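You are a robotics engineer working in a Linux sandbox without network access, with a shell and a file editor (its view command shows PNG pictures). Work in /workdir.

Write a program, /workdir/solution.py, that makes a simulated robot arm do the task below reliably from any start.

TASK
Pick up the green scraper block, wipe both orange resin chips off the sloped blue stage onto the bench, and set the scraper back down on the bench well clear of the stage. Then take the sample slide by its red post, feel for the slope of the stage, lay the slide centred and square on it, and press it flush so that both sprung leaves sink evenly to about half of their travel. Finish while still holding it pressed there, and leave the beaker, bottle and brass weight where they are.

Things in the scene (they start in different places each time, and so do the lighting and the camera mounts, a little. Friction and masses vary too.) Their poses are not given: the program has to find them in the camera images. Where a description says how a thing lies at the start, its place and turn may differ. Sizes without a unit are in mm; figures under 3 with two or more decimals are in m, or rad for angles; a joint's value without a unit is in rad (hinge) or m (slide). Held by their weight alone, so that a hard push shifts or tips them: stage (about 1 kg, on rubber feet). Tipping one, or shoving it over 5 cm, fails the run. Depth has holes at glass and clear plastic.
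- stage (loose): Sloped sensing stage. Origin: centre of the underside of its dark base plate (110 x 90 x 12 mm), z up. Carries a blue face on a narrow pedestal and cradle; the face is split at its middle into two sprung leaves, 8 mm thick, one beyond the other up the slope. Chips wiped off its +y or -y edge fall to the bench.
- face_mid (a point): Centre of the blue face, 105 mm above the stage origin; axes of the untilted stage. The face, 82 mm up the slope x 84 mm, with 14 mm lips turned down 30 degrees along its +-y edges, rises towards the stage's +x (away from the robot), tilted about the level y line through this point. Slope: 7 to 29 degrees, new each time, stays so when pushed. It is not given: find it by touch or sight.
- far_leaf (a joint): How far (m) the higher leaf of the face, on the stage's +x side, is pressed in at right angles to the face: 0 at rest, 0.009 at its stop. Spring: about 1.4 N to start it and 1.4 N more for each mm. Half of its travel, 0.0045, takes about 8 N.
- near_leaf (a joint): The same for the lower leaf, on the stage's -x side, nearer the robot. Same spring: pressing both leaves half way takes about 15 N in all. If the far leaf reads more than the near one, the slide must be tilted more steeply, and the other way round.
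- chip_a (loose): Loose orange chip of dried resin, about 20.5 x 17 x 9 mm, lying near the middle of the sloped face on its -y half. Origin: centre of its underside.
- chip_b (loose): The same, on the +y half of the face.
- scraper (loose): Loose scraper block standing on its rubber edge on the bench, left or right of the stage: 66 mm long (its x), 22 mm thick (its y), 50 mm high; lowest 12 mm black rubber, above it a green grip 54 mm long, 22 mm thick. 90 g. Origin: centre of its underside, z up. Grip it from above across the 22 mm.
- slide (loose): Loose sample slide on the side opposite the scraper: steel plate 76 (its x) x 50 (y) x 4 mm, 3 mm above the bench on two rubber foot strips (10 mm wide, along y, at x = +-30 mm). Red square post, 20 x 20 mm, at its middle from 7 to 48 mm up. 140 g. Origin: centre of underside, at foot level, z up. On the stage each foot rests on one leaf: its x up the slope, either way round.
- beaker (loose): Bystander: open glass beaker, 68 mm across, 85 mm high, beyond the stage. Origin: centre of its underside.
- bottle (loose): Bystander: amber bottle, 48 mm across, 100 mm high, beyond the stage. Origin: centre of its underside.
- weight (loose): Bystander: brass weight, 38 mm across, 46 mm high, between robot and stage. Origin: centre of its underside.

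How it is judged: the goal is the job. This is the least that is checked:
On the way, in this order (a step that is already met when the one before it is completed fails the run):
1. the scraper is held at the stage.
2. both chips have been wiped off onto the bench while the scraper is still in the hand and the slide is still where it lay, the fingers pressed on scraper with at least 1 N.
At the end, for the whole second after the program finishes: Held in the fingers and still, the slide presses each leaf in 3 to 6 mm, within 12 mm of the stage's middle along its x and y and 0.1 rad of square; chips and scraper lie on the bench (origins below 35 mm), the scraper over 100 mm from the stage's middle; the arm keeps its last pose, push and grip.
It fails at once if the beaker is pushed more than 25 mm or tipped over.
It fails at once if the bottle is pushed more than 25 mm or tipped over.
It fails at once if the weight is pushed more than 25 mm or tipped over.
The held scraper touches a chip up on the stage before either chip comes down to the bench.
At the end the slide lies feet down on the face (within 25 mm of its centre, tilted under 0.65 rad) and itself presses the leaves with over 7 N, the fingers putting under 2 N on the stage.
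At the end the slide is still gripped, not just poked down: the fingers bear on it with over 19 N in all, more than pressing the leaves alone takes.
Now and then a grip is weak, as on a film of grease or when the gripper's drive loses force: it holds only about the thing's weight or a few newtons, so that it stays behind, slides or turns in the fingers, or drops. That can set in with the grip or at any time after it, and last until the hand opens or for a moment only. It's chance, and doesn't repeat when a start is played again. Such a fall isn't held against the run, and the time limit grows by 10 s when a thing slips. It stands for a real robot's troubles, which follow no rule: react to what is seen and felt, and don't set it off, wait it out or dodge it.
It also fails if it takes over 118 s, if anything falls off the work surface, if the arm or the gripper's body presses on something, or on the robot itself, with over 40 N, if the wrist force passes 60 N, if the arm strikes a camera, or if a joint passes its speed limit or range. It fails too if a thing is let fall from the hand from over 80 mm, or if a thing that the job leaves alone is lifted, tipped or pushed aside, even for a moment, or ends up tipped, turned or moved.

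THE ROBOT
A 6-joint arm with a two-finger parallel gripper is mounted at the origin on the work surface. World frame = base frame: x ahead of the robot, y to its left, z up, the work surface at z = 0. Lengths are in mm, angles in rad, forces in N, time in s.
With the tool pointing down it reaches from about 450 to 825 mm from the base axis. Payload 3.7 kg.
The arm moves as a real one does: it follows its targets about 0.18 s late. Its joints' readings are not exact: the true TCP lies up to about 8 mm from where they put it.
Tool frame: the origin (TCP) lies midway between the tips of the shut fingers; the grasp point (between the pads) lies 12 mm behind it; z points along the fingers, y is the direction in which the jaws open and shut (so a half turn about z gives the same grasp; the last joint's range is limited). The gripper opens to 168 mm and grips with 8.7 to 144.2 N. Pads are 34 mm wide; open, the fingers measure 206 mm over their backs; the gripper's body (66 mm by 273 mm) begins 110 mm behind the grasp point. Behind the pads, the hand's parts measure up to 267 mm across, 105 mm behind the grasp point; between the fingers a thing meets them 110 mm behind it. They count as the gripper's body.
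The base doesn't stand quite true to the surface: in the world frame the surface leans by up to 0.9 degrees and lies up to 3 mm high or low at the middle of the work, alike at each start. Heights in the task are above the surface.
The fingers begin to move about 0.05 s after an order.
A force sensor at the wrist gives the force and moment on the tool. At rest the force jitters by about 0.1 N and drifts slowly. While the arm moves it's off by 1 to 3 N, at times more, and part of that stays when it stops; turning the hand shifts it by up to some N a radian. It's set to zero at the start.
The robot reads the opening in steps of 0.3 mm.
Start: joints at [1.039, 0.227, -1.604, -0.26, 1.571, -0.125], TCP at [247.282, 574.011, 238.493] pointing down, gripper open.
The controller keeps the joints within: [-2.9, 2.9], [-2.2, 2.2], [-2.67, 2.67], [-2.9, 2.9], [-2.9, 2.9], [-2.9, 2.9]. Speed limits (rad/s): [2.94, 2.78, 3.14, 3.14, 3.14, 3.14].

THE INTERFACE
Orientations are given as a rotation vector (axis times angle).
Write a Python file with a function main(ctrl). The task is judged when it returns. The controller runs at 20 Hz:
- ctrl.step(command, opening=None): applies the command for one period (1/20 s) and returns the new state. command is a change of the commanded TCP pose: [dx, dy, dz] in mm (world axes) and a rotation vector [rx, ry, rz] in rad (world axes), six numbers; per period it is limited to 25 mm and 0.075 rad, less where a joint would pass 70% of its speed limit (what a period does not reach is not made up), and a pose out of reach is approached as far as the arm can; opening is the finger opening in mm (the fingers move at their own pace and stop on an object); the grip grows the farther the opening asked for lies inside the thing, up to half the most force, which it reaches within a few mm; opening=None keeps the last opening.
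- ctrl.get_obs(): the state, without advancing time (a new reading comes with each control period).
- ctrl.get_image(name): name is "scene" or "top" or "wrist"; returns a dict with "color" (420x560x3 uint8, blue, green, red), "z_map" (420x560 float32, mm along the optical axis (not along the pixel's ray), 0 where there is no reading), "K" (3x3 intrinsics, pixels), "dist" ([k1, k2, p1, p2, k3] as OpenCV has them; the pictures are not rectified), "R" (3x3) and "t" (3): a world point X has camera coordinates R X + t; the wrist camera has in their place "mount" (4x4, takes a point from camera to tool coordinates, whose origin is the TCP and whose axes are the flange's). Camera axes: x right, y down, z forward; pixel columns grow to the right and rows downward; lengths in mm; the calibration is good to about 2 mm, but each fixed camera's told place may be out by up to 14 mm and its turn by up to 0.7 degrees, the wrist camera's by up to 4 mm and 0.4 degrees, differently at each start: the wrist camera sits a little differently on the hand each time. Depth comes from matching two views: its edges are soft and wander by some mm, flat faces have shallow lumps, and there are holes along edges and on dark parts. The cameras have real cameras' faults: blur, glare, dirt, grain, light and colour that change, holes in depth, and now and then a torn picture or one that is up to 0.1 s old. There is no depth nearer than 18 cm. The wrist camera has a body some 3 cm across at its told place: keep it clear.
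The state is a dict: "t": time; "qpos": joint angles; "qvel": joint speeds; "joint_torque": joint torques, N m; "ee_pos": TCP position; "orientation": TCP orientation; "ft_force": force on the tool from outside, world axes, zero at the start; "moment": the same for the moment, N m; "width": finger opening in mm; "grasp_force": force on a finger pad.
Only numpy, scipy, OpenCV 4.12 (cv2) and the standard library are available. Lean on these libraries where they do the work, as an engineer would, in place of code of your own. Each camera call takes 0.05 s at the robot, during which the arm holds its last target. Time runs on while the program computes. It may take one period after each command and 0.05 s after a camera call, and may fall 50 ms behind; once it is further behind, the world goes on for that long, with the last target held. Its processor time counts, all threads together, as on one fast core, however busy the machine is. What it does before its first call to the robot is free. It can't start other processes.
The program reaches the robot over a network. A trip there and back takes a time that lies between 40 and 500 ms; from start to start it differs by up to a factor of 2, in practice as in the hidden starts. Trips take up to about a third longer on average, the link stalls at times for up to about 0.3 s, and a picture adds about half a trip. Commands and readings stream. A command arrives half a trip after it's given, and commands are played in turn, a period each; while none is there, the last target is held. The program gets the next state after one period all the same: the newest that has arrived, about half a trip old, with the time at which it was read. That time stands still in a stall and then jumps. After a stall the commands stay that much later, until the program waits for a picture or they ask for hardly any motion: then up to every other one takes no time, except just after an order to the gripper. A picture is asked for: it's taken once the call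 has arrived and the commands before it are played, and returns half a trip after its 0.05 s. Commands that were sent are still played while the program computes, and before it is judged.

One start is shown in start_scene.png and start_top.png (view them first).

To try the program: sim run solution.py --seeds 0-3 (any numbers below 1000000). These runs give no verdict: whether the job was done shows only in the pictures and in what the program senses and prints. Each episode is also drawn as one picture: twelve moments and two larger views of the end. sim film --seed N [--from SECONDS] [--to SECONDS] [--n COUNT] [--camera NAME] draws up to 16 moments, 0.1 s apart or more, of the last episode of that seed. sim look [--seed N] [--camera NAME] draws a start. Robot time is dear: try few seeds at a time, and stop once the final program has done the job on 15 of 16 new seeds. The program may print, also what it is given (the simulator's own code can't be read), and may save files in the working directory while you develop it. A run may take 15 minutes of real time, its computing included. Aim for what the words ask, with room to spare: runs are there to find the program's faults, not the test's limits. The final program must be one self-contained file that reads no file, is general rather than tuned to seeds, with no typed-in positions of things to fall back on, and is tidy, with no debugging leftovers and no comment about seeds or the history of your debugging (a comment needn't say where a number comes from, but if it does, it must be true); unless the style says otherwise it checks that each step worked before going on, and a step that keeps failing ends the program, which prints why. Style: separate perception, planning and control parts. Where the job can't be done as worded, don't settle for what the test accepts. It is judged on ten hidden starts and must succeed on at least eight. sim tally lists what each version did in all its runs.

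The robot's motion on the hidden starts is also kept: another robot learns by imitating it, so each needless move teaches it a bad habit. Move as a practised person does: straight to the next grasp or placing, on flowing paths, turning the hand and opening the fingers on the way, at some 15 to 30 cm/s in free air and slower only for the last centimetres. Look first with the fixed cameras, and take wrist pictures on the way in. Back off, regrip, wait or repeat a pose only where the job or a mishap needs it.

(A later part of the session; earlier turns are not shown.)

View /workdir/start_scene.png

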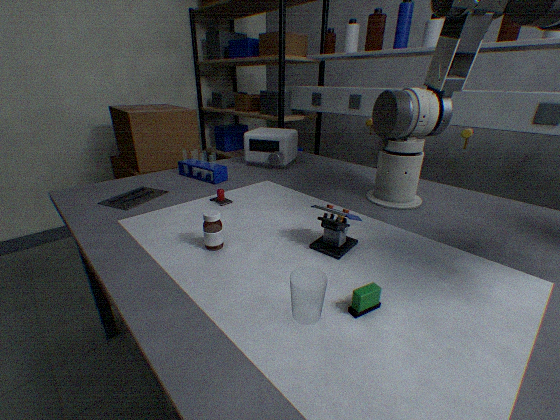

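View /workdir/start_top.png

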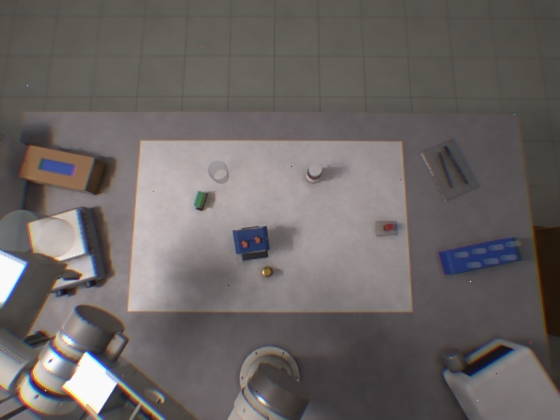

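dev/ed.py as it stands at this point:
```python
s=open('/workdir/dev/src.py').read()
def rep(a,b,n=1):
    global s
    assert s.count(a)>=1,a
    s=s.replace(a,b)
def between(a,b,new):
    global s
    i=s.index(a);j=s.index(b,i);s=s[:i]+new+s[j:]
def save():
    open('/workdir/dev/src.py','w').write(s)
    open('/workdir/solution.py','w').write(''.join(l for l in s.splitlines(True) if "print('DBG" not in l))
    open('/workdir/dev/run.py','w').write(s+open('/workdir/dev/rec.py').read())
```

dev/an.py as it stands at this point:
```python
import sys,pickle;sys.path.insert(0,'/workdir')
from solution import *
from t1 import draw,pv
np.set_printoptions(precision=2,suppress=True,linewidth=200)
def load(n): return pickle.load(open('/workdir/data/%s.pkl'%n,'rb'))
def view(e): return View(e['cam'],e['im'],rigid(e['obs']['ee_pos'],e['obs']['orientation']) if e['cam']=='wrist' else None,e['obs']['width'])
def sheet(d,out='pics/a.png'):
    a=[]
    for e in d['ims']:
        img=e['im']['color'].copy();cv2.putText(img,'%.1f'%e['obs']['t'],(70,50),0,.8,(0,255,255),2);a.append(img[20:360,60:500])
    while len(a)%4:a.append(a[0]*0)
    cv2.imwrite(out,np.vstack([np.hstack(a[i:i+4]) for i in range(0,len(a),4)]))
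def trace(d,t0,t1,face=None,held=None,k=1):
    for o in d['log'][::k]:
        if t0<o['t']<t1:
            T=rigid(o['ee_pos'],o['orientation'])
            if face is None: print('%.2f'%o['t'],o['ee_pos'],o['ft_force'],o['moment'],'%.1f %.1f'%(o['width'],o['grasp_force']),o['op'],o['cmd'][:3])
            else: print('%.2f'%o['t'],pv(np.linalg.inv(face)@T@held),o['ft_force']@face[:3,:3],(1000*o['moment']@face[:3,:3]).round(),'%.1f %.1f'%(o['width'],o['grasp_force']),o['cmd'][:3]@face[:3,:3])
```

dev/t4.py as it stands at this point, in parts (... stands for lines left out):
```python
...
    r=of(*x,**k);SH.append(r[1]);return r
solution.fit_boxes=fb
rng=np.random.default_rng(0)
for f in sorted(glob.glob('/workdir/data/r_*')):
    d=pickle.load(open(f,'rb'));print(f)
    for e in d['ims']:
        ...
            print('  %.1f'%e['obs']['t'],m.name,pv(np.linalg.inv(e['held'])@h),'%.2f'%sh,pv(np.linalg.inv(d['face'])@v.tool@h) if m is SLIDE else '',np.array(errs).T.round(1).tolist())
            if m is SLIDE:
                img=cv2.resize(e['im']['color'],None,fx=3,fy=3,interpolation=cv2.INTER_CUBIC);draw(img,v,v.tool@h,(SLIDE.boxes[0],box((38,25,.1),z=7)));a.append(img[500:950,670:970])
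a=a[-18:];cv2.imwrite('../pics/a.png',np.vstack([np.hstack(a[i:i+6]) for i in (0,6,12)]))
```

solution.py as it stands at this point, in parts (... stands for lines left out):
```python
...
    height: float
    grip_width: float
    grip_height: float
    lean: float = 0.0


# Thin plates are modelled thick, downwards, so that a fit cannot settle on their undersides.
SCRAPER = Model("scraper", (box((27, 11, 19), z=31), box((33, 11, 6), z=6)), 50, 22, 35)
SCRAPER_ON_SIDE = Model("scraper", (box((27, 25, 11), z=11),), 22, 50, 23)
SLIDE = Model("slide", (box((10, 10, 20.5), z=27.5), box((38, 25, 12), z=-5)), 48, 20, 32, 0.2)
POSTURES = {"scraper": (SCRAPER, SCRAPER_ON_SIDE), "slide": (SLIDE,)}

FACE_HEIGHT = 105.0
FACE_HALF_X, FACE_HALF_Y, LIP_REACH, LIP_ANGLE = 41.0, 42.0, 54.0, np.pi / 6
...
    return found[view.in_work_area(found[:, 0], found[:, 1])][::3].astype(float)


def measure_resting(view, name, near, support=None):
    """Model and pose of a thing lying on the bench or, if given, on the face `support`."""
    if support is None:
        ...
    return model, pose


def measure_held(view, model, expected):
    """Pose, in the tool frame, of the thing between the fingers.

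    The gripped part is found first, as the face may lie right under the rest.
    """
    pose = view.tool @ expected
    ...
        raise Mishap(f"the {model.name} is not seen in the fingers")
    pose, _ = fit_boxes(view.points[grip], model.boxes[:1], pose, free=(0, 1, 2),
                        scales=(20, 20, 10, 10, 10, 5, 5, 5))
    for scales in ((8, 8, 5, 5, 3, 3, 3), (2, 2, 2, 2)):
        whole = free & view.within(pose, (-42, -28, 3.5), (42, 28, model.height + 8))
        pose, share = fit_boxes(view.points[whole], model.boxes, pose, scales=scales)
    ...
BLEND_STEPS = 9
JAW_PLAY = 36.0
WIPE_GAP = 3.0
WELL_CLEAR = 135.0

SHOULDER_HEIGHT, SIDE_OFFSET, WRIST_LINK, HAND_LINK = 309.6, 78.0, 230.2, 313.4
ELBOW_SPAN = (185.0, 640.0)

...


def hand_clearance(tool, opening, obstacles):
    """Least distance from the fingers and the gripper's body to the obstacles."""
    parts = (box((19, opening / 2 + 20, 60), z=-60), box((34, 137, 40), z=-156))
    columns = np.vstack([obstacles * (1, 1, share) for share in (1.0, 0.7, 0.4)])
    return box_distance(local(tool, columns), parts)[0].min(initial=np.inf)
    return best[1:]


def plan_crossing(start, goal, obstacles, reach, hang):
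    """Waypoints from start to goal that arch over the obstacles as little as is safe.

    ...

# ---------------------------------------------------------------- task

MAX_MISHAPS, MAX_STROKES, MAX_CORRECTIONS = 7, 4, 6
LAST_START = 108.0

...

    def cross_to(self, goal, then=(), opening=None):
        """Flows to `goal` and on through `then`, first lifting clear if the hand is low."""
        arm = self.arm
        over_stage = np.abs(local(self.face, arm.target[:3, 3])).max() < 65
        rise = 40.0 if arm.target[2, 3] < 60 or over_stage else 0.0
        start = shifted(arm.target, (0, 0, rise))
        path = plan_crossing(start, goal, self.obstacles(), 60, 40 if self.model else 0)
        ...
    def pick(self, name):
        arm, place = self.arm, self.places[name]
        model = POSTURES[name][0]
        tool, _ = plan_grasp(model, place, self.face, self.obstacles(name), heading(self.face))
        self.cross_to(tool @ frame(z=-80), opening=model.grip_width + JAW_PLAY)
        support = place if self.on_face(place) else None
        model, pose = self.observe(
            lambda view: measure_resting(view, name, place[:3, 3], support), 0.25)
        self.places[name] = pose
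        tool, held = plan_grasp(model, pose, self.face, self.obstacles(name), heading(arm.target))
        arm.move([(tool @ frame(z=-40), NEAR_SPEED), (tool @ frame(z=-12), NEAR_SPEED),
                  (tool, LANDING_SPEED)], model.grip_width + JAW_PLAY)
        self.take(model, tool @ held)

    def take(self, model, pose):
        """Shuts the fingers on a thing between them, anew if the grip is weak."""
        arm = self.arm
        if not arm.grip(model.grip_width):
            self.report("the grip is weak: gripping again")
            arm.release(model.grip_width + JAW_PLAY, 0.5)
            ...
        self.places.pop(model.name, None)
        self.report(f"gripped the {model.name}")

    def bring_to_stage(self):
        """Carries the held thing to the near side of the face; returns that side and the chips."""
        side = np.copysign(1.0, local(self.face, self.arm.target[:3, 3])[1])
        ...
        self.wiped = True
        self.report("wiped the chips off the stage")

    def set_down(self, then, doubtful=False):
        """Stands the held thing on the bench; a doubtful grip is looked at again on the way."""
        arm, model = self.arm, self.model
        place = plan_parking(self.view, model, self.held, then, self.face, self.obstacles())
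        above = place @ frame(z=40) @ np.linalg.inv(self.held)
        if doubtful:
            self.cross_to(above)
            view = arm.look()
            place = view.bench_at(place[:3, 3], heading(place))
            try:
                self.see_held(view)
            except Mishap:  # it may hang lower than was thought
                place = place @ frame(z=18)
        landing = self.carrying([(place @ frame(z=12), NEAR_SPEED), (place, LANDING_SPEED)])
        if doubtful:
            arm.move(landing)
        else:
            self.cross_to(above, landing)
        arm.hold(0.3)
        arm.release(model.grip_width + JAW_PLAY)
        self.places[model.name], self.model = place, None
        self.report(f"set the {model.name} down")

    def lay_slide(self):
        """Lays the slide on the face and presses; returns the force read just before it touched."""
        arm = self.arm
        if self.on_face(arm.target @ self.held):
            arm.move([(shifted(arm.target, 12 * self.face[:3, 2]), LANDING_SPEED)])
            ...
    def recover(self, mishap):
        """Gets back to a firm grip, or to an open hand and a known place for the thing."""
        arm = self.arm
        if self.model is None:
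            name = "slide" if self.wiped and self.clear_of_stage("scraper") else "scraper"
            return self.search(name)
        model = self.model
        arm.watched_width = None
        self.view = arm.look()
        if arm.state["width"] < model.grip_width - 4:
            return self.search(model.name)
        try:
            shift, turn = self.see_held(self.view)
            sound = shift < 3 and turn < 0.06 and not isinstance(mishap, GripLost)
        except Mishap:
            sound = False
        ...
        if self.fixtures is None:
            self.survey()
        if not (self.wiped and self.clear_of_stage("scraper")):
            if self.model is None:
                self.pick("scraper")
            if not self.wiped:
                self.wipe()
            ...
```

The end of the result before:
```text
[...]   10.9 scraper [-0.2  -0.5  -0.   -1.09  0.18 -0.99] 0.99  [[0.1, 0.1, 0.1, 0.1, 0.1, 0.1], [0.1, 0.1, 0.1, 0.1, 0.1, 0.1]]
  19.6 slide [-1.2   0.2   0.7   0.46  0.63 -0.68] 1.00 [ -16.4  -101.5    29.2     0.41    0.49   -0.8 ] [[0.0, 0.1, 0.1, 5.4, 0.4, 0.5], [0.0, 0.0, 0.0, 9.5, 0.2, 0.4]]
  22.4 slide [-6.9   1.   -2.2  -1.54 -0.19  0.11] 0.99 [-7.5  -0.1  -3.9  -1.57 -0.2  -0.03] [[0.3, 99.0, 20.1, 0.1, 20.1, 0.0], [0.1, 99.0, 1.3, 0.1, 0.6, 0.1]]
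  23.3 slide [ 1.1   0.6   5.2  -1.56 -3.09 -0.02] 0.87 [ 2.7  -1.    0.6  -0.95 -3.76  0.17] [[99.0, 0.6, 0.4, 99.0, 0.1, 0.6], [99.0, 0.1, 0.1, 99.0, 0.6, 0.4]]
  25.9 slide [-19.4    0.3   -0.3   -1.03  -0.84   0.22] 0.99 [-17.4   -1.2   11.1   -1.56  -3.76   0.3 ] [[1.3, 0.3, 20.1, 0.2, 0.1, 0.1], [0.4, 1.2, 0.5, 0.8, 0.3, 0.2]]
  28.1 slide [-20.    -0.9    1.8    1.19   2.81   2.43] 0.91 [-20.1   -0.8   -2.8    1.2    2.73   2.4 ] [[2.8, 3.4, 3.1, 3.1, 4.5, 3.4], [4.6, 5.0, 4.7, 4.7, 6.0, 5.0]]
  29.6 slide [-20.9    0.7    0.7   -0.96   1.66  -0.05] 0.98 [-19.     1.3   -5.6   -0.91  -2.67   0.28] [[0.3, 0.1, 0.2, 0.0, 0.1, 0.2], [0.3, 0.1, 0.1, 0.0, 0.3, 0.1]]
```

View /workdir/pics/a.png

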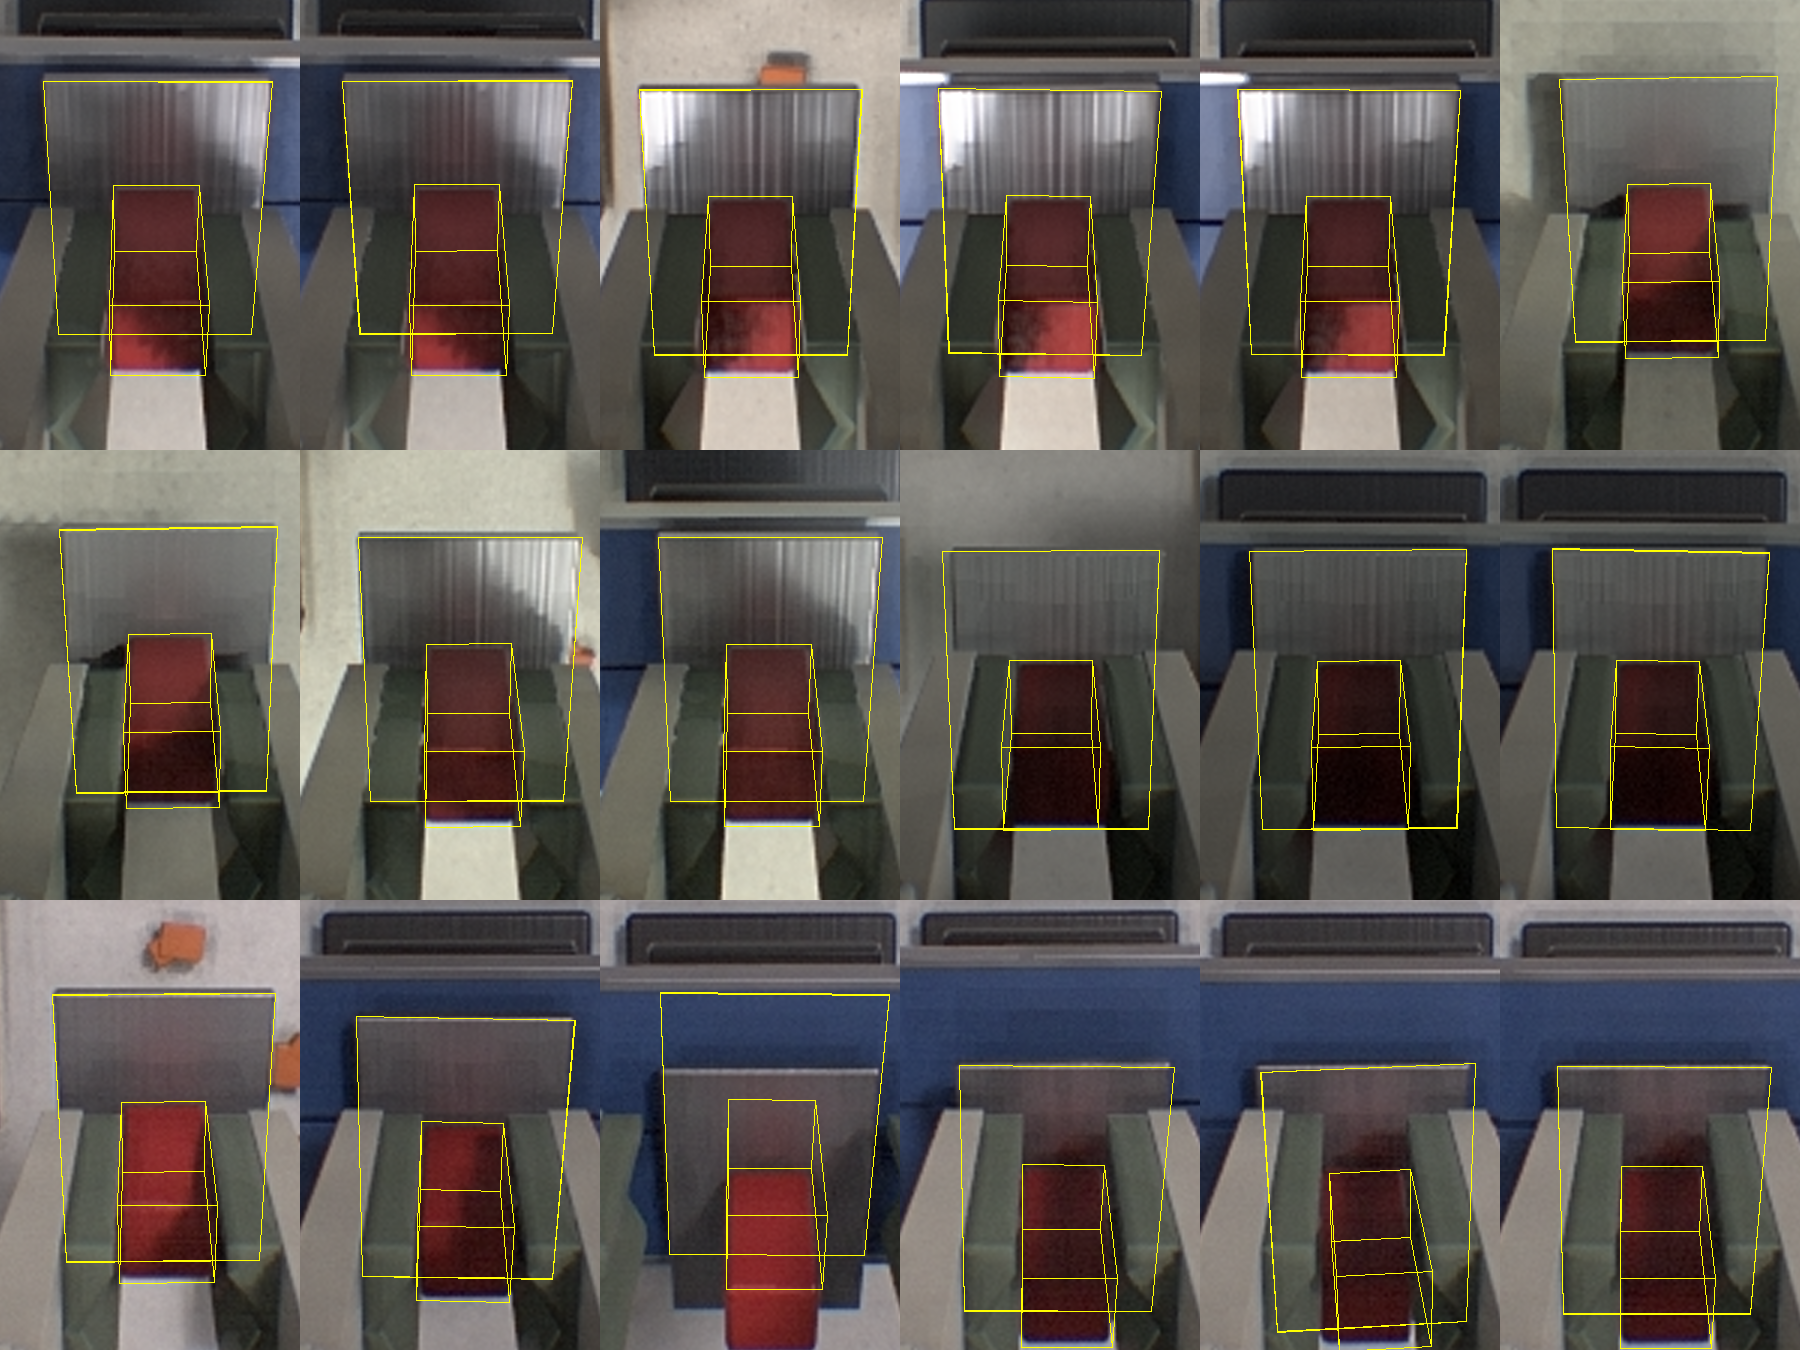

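```bash
cd /workdir/dev; python3 - <<'E'
from ed import *
between("    The gripped part is found first","    for scales in ((8",'''    The gripped part gives the first guess, as the face may lie right under the rest.
    """
    pose = view.tool @ expected
    coloured = view.score[model.name] > CLEAR_COLOUR[model.name]
    free = coloured | ~view.fingers
    half = model.boxes[0][1]
    grip = free & view.within(pose, (-half[0] - 30, -half[1] - 8, 10),
                              (half[0] + 30, half[1] + 8, model.height + 16))
    if np.sum(grip & coloured) > 300:
        grip &= coloured
    if grip.sum() < 200:
        raise Mishap(f"the {model.name} is not seen in the fingers")
    x, y, z = local(pose, view.points[grip]).T
    pose = pose @ frame(np.percentile(x, 88) - half[0], np.mean(np.percentile(y, [5, 95])),
                        np.percentile(z, 90) - model.height)
''')
between("def measure_resting","def measure_held",'''def cluster_at(view, above, centre):
    """Points of the raised patch that lies at the pose `centre`."""
    body = (above & view.within(centre, (-55, -55, 0), (55, 55, 80))).astype(np.uint8)
    body = cv2.morphologyEx(body, cv2.MORPH_OPEN, np.ones((3, 3)))
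    count, labels = cv2.connectedComponents(body)
    middle = (body > 0) & view.within(centre, (-25, -25, 0), (25, 25, 80))
    return view.points[(np.bincount(labels[middle], minlength=count) > 40)[labels]]


def crest(points):
    """Outline of the highest of some points."""
    return outline(points[points[:, 2] > np.percentile(points[:, 2], 97) - 4])


def measure_resting(view, name, near, support=None):
    """Posture and pose of a thing lying on the bench or, if given, on the level of `support`."""
    support = view.bench_at(near) if support is None else support
    above = view.within(support, (-90, -90, 3.5), (90, 90, 75)) & ~view.fingers
    blob, peak = strongest_blob(view, name, above)
    coloured = local(support, view.points[blob])
    xy = crest(coloured)[0] if peak > CLEAR_COLOUR[name] / 2 else (0, 0)
    points = cluster_at(view, above, support @ frame(*xy))
    if len(points) < 200:
        raise Mishap(f"the {name} is not in view")
    ridge_xy, ridge_yaw = crest(local(support, points))
    yaws = [outline(p)[1] + turn for p in (local(support, points), coloured) for turn in (0, np.pi / 2)]
    best = 0.6, None, None
    for model in POSTURES[name]:
        starts = ([frame(*ridge_xy, yaw=ridge_yaw + turn) for turn in (-np.pi / 2, np.pi / 2)]
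                  if model.tipped else [frame(*xy, yaw=yaw) for yaw in yaws])
        for start in starts:
            pose, share = fit_boxes(points, model.boxes, support @ start, free=(0, 1, 2, 5))
            if share > best[0] and abs(local(support, pose[:3, 3])[2]) < 9:
                best = share, model, pose
            print('DBG fit', name, model.grip_width, round(share, 2), dbg(pose))
            if best[0] > 0.95:
                return best[1:]
    if best[1] is None:
        raise Mishap(f"what is seen does not match the {name}")
    return best[1:]


''')
rep('''    lean: float = 0.0

''','''    lean: float = 0.0     # how far the hand best leans back on it
    tipped: float = 0.0   # how far it has toppled, about y
    grip_x: float = 0.0

    def corners(self):
        signs = np.indices((2, 2, 2)).reshape(3, -1).T * 2 - 1
        return np.vstack([(signs * half) @ T[:3, :3].T + T[:3, 3] for T, half in self.boxes])


def toppled_slide(half_across, half_along):
    """The slide resting on an edge of its plate and on its post, which points along x."""
    angle = np.pi - np.arctan2(41, half_across - 10)
    parts = (box((half_across, half_along, 2), z=5), box((10, 10, 20.5), z=27.5))
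    tip = frame(pitch=angle) @ frame(z=-7)
    rise = half_across * np.sin(angle)
    lay = frame(x=half_across * np.cos(angle), z=rise) @ tip
    return Model("slide", tuple((lay @ T, half) for T, half in parts), 2 * rise, 2 * half_along,
                 rise + 8, tipped=angle, grip_x=(half_across - 8) * np.cos(angle) - 2)

''')
rep('''POSTURES = {"scraper": (SCRAPER, SCRAPER_ON_SIDE), "slide": (SLIDE,)}''','''POSTURES = {"scraper": (SCRAPER, SCRAPER_ON_SIDE),
            "slide": (SLIDE, toppled_slide(25, 38), toppled_slide(38, 25))}''')
rep('''    parts = (box((19, opening / 2 + 20, 60), z=-60), box((34, 137, 40), z=-156))''','''    parts = (box((19, opening / 2 + 20, 60), z=-60), box((34, 137, 60), z=-176),
             box((20, 20, 20), x=98, z=-218))''')
rep("from the fingers and the gripper's body to","from the fingers, the gripper's body and the camera to")
rep('''def plan_crossing''','''def plan_righting(model, pose, obstacles):
    """Tool poses that grip a toppled slide by its plate and roll it past its balance point."""
    roll = model.tipped - RELEASE_TILT
    pivot = frame(x=model.grip_x, z=model.grip_height)
    poses = []
    for angle in np.linspace(0, roll, 5):
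        turned = pivot @ frame(pitch=-angle) @ np.linalg.inv(pivot)
        lowest = local(np.linalg.inv(turned), model.corners())[:, 2].min()
        poses.append(pose @ frame(z=6 - lowest) @ turned)
    best = None
    for turn in (0.0, np.pi):
        for lean in np.linspace(0.15, roll - 0.15, 7):
            grip = pivot @ frame(pitch=lean) @ frame(yaw=turn) @ DOWN @ frame(z=GRASP_POINT_DEPTH)
            tools = [p @ grip for p in [pose] + poses]
            room = min(hand_clearance(T, model.grip_width + JAW_PLAY, obstacles) for T in tools[::2] + tools[-1:])
            cost = (abs(lean - roll / 2) + 0.2 * abs(heading(tools[0]))
                    + 10 * sum(not reachable(T) for T in tools) + max(0.0, 8 - room))
            if best is None or cost < best[0]:
                best = cost, tools
    if best[0] > 10:
        raise Failure("the toppled slide lies where the hand cannot right it")
    return best[1]


def plan_crossing''')
rep("WELL_CLEAR = 135.0\n","WELL_CLEAR = 135.0\nRELEASE_TILT = np.radians(55)\n")
rep("self.obstacles(name), heading(self.face))","self.obstacles(name), heading(arm.target))")
rep('''        self.places[name] = pose
        tool, held''','''        self.places[name] = pose
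        if model.tipped:
            return self.right_slide(model, pose)
        tool, held''')
rep('''    def bring_to_stage''','''    def right_slide(self, model, pose):
        """Turns a toppled slide over until it drops onto its feet."""
        arm = self.arm
        grasp, *rolling = plan_righting(model, pose, self.obstacles("slide"))
        opening = model.grip_width + JAW_PLAY
        arm.move([(grasp @ frame(z=-65), NEAR_SPEED), (grasp @ frame(z=-15), NEAR_SPEED),
                  (grasp, LANDING_SPEED)], opening)
        if not arm.grip(model.grip_width):
            raise Mishap("no firm grip on the toppled slide")
        arm.move([(T, LANDING_SPEED) for T in rolling])
        arm.hold(0.3)
        arm.release(opening, 0.5)
        arm.move([(arm.target @ frame(z=-45), NEAR_SPEED)])
        self.places["slide"] = self.view.bench_at(grasp[:3, 3], heading(pose) + (
            model.grip_width > 60) * np.pi / 2) @ frame()
        self.report("set the toppled slide on its feet")

    def bring_to_stage''')
rep('''self.view.bench_at(grasp[:3, 3], heading(pose) + (
            model.grip_width > 60) * np.pi / 2) @ frame()''','''pose @ frame(x=-25, yaw=(model.grip_width > 60) * np.pi / 2)''')
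rep('''        if self.model is None:
            self.pick("slide")
''','''        for _ in range(3):  # a toppled slide is first righted, and picked up on the next round
            if self.model is None:
                self.pick("slide")
        if self.model is None:
            raise Failure("the slide does not stay on its feet")
''')
between("    def set_down","    def lay_slide",'''    def set_down(self, then, doubtful=False):
        """Stands the held thing on the bench; a doubtful grip is looked at again on the way."""
        arm, model = self.arm, self.model
        place = plan_parking(self.view, model, self.held, then, self.face, self.obstacles())
        above = place @ frame(z=40) @ np.linalg.inv(self.held)
        if doubtful:
            if np.linalg.norm(above[:2, 3] - arm.target[:2, 3]) > 20 or arm.target[2, 3] > 90:
                self.cross_to(above)
                self.view = arm.look()
            if not arm.encloses(model.grip_width):
                raise Mishap(f"the {model.name} fell")
            place = self.view.bench_at(place[:3, 3], heading(place))
            try:
                self.see_held(self.view)
            except Mishap:  # it may hang lower than was thought
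                place = place @ frame(z=18)
            arm.move(self.carrying([(place @ frame(z=8), NEAR_SPEED), (place, LANDING_SPEED)]))
        else:
            self.cross_to(above, self.carrying([(place @ frame(z=12), NEAR_SPEED),
                                                (place, LANDING_SPEED)]))
        arm.hold(0.3)
        arm.release(model.grip_width + JAW_PLAY)
        self.places[model.name], self.model = place, None
        self.report(f"set the {model.name} down")

''')
between("        model = self.model\n        arm.watched_width = None","        try:\n            shift, turn = self.see_held(self.view)",'''        model = self.model
        arm.watched_width = None
        arm.hold(0.3)
        if arm.state["width"] > model.grip_width - 4:
            self.view = arm.look()
        if arm.state["width"] <= model.grip_width - 4:
            return self.search(model.name)
''')
rep("sound = shift < 3 and turn < 0.06 and","sound = shift < 8 and turn < 0.12 and")
rep('''        arm = self.arm
        arm.release(SLIDE.grip_width + JAW_PLAY, 0.5)
''','''        """Lets the leaves come up, or they would toss the slide, and takes a fresh grip."""
        arm = self.arm
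        x, y, _ = local(self.face, (arm.target @ self.held)[:3, 3])
        arm.move(self.carrying([(self.face @ frame(x, y), LANDING_SPEED)]))
        arm.hold(0.3)
        arm.release(SLIDE.grip_width + JAW_PLAY, 0.4)
''')
rep("MAX_MISHAPS, MAX_STROKES, MAX_CORRECTIONS = 7,","MAX_MISHAPS, MAX_STROKES, MAX_CORRECTIONS = 6,")
save()
E
python3 t4.py | grep slide; cat > t5.py <<'E'
from an import *
import glob,time
a=[]
for f in sorted(glob.glob('/workdir/data/r_*')):
    d=pickle.load(open(f,'rb'));print(f)
    for e in d['ims']:
        if e['cam']=='wrist' and not e['model']:
            for n,p in e['places'].items():
                if np.linalg.norm(p[:2,3]-e['obs']['ee_pos'][:2])<60:
                    v=view(e);t=time.process_time()
                    try: m,T=measure_resting(v,n,p[:3,3])
                    except Mishap as x: print(x);continue
                    print('  ',n,m.grip_width,m.tipped,pv(T),'coarse',pv(p)[[0,1,3]],round(time.process_time()-t,2))
                    img=cv2.resize(e['im']['color'],None,fx=3,fy=3,interpolation=cv2.INTER_CUBIC);draw(img,v,T,m.boxes);a.append(img[400:760,680:980])
a+=[a[0]*0]*(-len(a)%6);cv2.imwrite('../pics/a.png',np.vstack([np.hstack(a[i:i+6]) for i in range(0,len(a),6)]))
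for m in POSTURES['slide'][1:]: print(m.corners().round(1),m.grip_x,m.grip_height)
E
OMP_NUM_THREADS=1 python3 t5.py
```

View /workdir/pics/a.png

```text
  20.7 slide [ 1.2   1.8   0.7   1.28 -1.27 -0.45] 1.00 [ -13.6  -101.4    28.9     1.39   -1.19   -0.6 ] [[0.5, 1.0, 1.0, 0.2, 0.1, 0.3], [0.2, 0.4, 0.3, 0.5, 0.1, 0.2]]
  23.8 slide [ 0.5   0.6   0.1   0.19 -1.15 -0.4 ] 1.00 [ 1.1   0.5  -4.    0.17 -1.33 -0.43] [[0.1, 0.6, 0.2, 0.9, 0.2, 0.9], [0.5, 0.3, 0.6, 0.2, 0.2, 0.2]]
  25.5 slide [-0.6  -0.1   0.6   1.35  0.1  -0.17] 1.00 [ 0.9   0.2  -4.5   0.73 -1.41 -0.29] [[0.1, 0.3, 0.1, 0.0, 0.0, 0.1], [0.1, 0.3, 0.2, 0.1, 0.1, 0.3]]
  22.0 slide [ 1.9   2.3   0.7  -0.25 -0.75 -0.09] 1.00 [-12.7  105.3   28.6   -0.86  -0.6   -0.36] [[0.0, 0.9, 0.9, 1.3, 0.0, 0.0], [0.0, 0.4, 0.4, 0.2, 0.0, 0.0]]
  25.0 slide [ 0.3   0.3  -0.    0.63 -0.69 -0.6 ] 1.00 [ 0.8   0.5  -4.4   0.71 -0.86 -0.6 ] [[0.2, 0.1, 0.3, 0.2, 0.1, 0.3], [0.0, 0.0, 0.4, 0.3, 0.1, 0.0]]
  26.6 slide [-0.3  -0.5   0.4   1.5   0.24 -0.86] 1.00 [ 0.7   0.2  -3.8   1.01 -0.72 -0.78] [[0.1, 0.0, 0.2, 0.0, 0.2, 0.0], [0.3, 0.0, 0.0, 0.0, 0.1, 0.3]]
  20.8 slide [-0.1   3.9  -0.5   0.75 -0.61 -0.65] 1.00 [-15.3  -99.5   27.2    0.13  -0.7   -0.76] [[0.8, 0.1, 0.6, 0.1, 0.6, 0.0], [0.3, 0.2, 0.2, 0.2, 0.2, 0.2]]
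  24.0 slide [ 0.4   1.3  -0.1  -0.95 -1.19 -0.65] 0.99 [ 1.2   1.3  -4.2  -0.95 -1.39 -0.67] [[0.5, 0.5, 0.2, 0.4, 0.3, 0.1], [0.4, 0.4, 0.4, 0.2, 0.1, 0.3]]
  25.8 slide [ 0.1  -0.7   0.2   0.06 -0.45 -0.56] 0.99 [ 1.2   0.6  -6.   -0.08 -0.65 -0.69] [[0.0, 0.2, 0.2, 0.1, 0.2, 0.1], [0.0, 0.3, 0.3, 0.1, 0.2, 0.6]]
  26.1 slide [-0.1  -0.7  -6.    1.14 -0.26  0.86] 1.00 [  95.7  -473.1  -112.7   -95.07   -1.11   -9.19] [[0.2, 0.1, 1.1, 1.0, 0.3, 0.4], [0.2, 0.0, 0.2, 0.3, 0.1, 0.4]]
  27.8 slide [-0.    0.2   0.    1.01  0.09 -0.1 ] 1.00 [  88.8  -469.2   -82.7   -95.26   -0.81  -10.13] [[0.3, 0.5, 0.5, 0.0, 0.3, 0.5], [0.1, 0.1, 0.1, 0.0, 0.1, 0.1]]
  38.1 slide [ 1.1  -0.7   0.3  -0.54 -1.79  0.35] 1.00 [ -14.9  -103.4    27.4    -0.75   -1.83    0.47] [[0.5, 0.3, 0.3, 0.3, 0.2, 0.8], [0.1, 1.1, 0.1, 0.3, 0.2, 0.7]]
  41.2 slide [-0.1  -0.2   0.    0.17  0.24 -0.19] 1.00 [ 0.4  -0.1  -4.    0.13  0.06 -0.18] [[0.3, 0.1, 0.5, 0.1, 0.5, 0.4], [0.3, 0.1, 0.4, 0.1, 0.4, 0.4]]
  29.8 slide [-1.9   3.1  -0.7   0.34 -0.01 -0.73] 0.99 [-17.4  105.5   27.     0.52  -0.01  -0.71] [[0.0, 0.0, 0.0, 0.0, 0.0, 0.0], [0.0, 0.0, 0.0, 0.0, 0.0, 0.0]]
  32.9 slide [ 0.   -0.6  -0.    0.69  0.03 -0.02] 0.99 [ 0.1 -0.3 -4.5  0.7 -0.1 -0. ] [[0.2, 0.2, 0.2, 0.2, 0.2, 0.8], [0.1, 0.2, 0.3, 0.2, 0.4, 0.4]]
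  34.5 slide [-0.5   1.3   0.2  -1.49  0.48 -0.07] 0.99 [ 0.    0.4  -5.4  -0.97 -0.08  0.03] [[0.1, 0.2, 0.2, 0.0, 0.0, 0.1], [0.2, 0.1, 0.1, 0.0, 0.1, 0.0]]
  19.6 slide [-1.1   0.8   0.7   1.09  0.59 -0.74] 1.00 [ -16.4  -101.     29.2     1.04    0.44   -0.86] [[0.0, 0.3, 0.0, 0.3, 0.1, 0.0], [0.0, 0.4, 0.0, 0.5, 0.4, 0.0]]
  22.4 slide [-7.    1.   -2.2  -1.57 -0.1   0.12] 0.99 [-7.5  -0.1  -3.9  -1.6  -0.12 -0.03] [[0.2, 0.2, 0.1, 0.3, 0.2, 0.2], [0.2, 0.1, 0.1, 0.5, 0.3, 0.3]]
  23.3 slide [-18.8    1.     4.2   -1.01  -2.88  -0.1 ] 1.00 [-17.2   -0.8   -0.7   -0.39  -3.55   0.08] [[0.5, 0.5, 0.1, 0.5, 0.3, 0.2], [0.2, 0.2, 0.2, 0.1, 0.3, 0.1]]
  25.9 slide [-19.4    1.7   -0.3   -0.53  -0.81   0.09] 0.99 [-17.4    0.3   11.2   -1.07  -3.73   0.15] [[0.5, 0.5, 0.2, 1.8, 0.2, 0.7], [0.5, 0.1, 0.0, 0.2, 0.3, 0.5]]
  28.1 slide [-19.1    1.    -0.7   -0.72  -1.12   0.5 ] 0.99 [-19.2    1.1   -5.2   -0.71  -1.21   0.48] [[0.6, 1.0, 0.5, 0.0, 1.2, 1.2], [0.4, 0.3, 0.4, 0.1, 0.3, 0.4]]
  29.6 slide [-20.9    1.4    0.7   -0.76   1.59  -0.15] 0.99 [-19.     1.9   -5.7   -0.71  -2.74   0.16] [[1.0, 0.3, 0.2, 0.1, 0.4, 0.1], [0.3, 0.1, 0.2, 0.4, 0.4, 0.2]]
/workdir/data/r_004373759.pkl
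   scraper 22 0.0 [410.9  273.8   -6.2  -43.39   0.     0.  ] coarse [410.9  267.4  -42.42] 0.03
   slide 20 0.0 [ 520.6  -406.    -10.3    17.74    0.      0.  ] coarse [ 525.4 -407.8   15. ] 0.03
/workdir/data/r_004373761.pkl
   scraper 22 0.0 [ 581.1 -404.2   -7.2  -25.     0.     0. ] coarse [ 580.5  -412.4   -25.19] 0.03
   slide 20 0.0 [480.5  330.5   -5.8  -56.45   0.     0.  ] coarse [485.4 320.2 -55. ] 0.02
/workdir/data/r_004373920.pkl
   scraper 22 0.0 [569.4  344.    -8.4  -52.81   0.     0.  ] coarse [569.2  340.4  -53.69] 0.03
   slide 20 0.0 [ 433.1  -363.     -9.5   -45.22    0.      0.  ] coarse [ 432.1 -365.5  -40. ] 0.03
/workdir/data/r_14490027223.pkl
   scraper 22 0.0 [444.8  393.3   -6.9   63.74   0.     0.  ] coarse [430.  394.2  64. ] 0.03
   scraper 22 0.0 [506.   248.3   -7.     8.79   0.     0.  ] coarse [506.3  247.9   12.01] 0.03
   slide 20 0.0 [ 451.1  -388.2    -9.5    64.59    0.      0.  ] coarse [ 474.2 -377.8   65. ] 0.03
   slide 20 0.0 [ 438.6  -388.6   -10.     65.33    0.      0.  ] coarse [ 440.   -380.   -115.41] 0.03
/workdir/data/r_14533089622.pkl
   scraper 22 0.0 [ 406.5  -296.7    -5.    -36.97    0.      0.  ] coarse [ 405.7  -284.4   -38.68] 0.03
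   scraper 22 0.0 [531.2  129.1   -4.1   -9.18   0.     0.  ] coarse [530.   130.   -12.25] 0.03
   slide 20 0.0 [584.7  341.3   -3.4   21.87   0.     0.  ] coarse [583.1 342.8  25. ] 0.03
/workdir/data/r_14567226131.pkl
   scraper 22 0.0 [434.7  185.4   -5.9   -0.96   0.     0.  ] coarse [450.3  195.8    0.98] 0.03
   slide 20 0.0 [ 557.5 -333.3   -5.7  -77.6    0.     0. ] coarse [ 554.5 -336.9  -75. ] 0.03
   slide 50 2.1699716497812034 [ 638.8  -255.8    -6.2   122.51    0.      0.  ] coarse [ 633.4 -248.4  -90. ] 0.12
   slide 50 2.1699716497812034 [ 639.1  -254.9    -7.5   122.78    0.      0.  ] coarse [ 633.4 -248.4  -90. ] 0.12
   slide 50 2.1699716497812034 [ 637.8  -256.4    -6.6   123.92    0.      0.  ] coarse [ 646.  -240.2  -45. ] 0.12
   slide 50 2.1699716497812034 [ 637.2  -256.1    -5.8   123.59    0.      0.  ] coarse [ 646.  -240.2  -45. ] 0.12
   slide 50 2.1699716497812034 [ 638.1  -257.1    -7.    123.76    0.      0.  ] coarse [ 645.9 -238.4  -30. ] 0.11
   slide 50 2.1699716497812034 [ 637.4  -256.2    -5.7   123.34    0.      0.  ] coarse [ 645.9 -238.4  -30. ] 0.11
   slide 50 2.1699716497812034 [ 638.4  -255.1    -9.    122.02    0.      0.  ] coarse [ 676.4 -177.2   65. ] 0.07
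   slide 50 2.1699716497812034 [ 638.1  -255.     -9.1   122.38    0.      0.  ] coarse [ 676.4 -177.2   65. ] 0.08
   slide 50 2.1699716497812034 [ 638.1  -255.9    -6.9   122.87    0.      0.  ] coarse [ 636.5 -251.8  -30. ] 0.12
   slide 50 2.1699716497812034 [ 637.7  -256.7    -6.6   123.64    0.      0.  ] coarse [ 636.5 -251.8  -30. ] 0.12
   slide 50 2.1699716497812034 [ 637.7  -256.7    -5.8   123.92    0.      0.  ] coarse [ 648.7 -237.5  -25. ] 0.1
   slide 50 2.1699716497812034 [ 638.  -257.    -6.9  123.6    0.     0. ] coarse [ 648.7 -237.5  -25. ] 0.1
   slide 50 2.1699716497812034 [ 636.1  -253.8    -6.1   121.96    0.      0.  ] coarse [ 676.  -177.1   80. ] 0.08
   slide 50 2.1699716497812034 [ 636.5  -255.1    -6.3   121.78    0.      0.  ] coarse [ 676.  -177.1   80. ] 0.09
/workdir/data/r_14612946866.pkl
   scraper 22 0.0 [566.3  319.7   -6.1   62.93   0.     0.  ] coarse [559.8  332.8   65.27] 0.02
   slide 20 0.0 [ 366.8  -354.4    -7.7   -50.14    0.      0.  ] coarse [ 361.2 -360.5  -50. ] 0.02
[[ -3.8 -38.   48.3]
 [ -0.  -38.   47. ]
 [ -3.8  38.   48.3]
 [ -0.   38.   47. ]
 [-20.9 -38.    1.4]
 [-17.2 -38.   -0. ]
 [-20.9  38.    1.4]
 [-17.2  38.   -0. ]
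 [ -5.2 -10.   32.9]
 [ 33.4 -10.   18.8]
 [ -5.2  10.   32.9]
 [ 33.4  10.   18.8]
 [-12.  -10.   14.1]
 [ 26.5 -10.    0. ]
 [-12.   10.   14.1]
 [ 26.5  10.    0. ]] -7.840886031480045 31.478071303008026
[[ -3.3 -25.   65. ]
 [ -0.  -25.   62.8]
 [ -3.3  25.   65. ]
 [ -0.   25.   62.8]
 [-46.2 -25.    2.3]
 [-42.9 -25.   -0. ]
 [-46.2  25.    2.3]
 [-42.9  25.   -0. ]
 [-15.8 -10.   39.6]
 [ 18.1 -10.   16.5]
 [-15.8  10.   39.6]
 [ 18.1  10.   16.5]
 [-27.1 -10.   23.1]
 [  6.8 -10.    0. ]
 [-27.1  10.   23.1]
 [  6.8  10.    0. ]] -18.918849384725977 39.380437311194136
```

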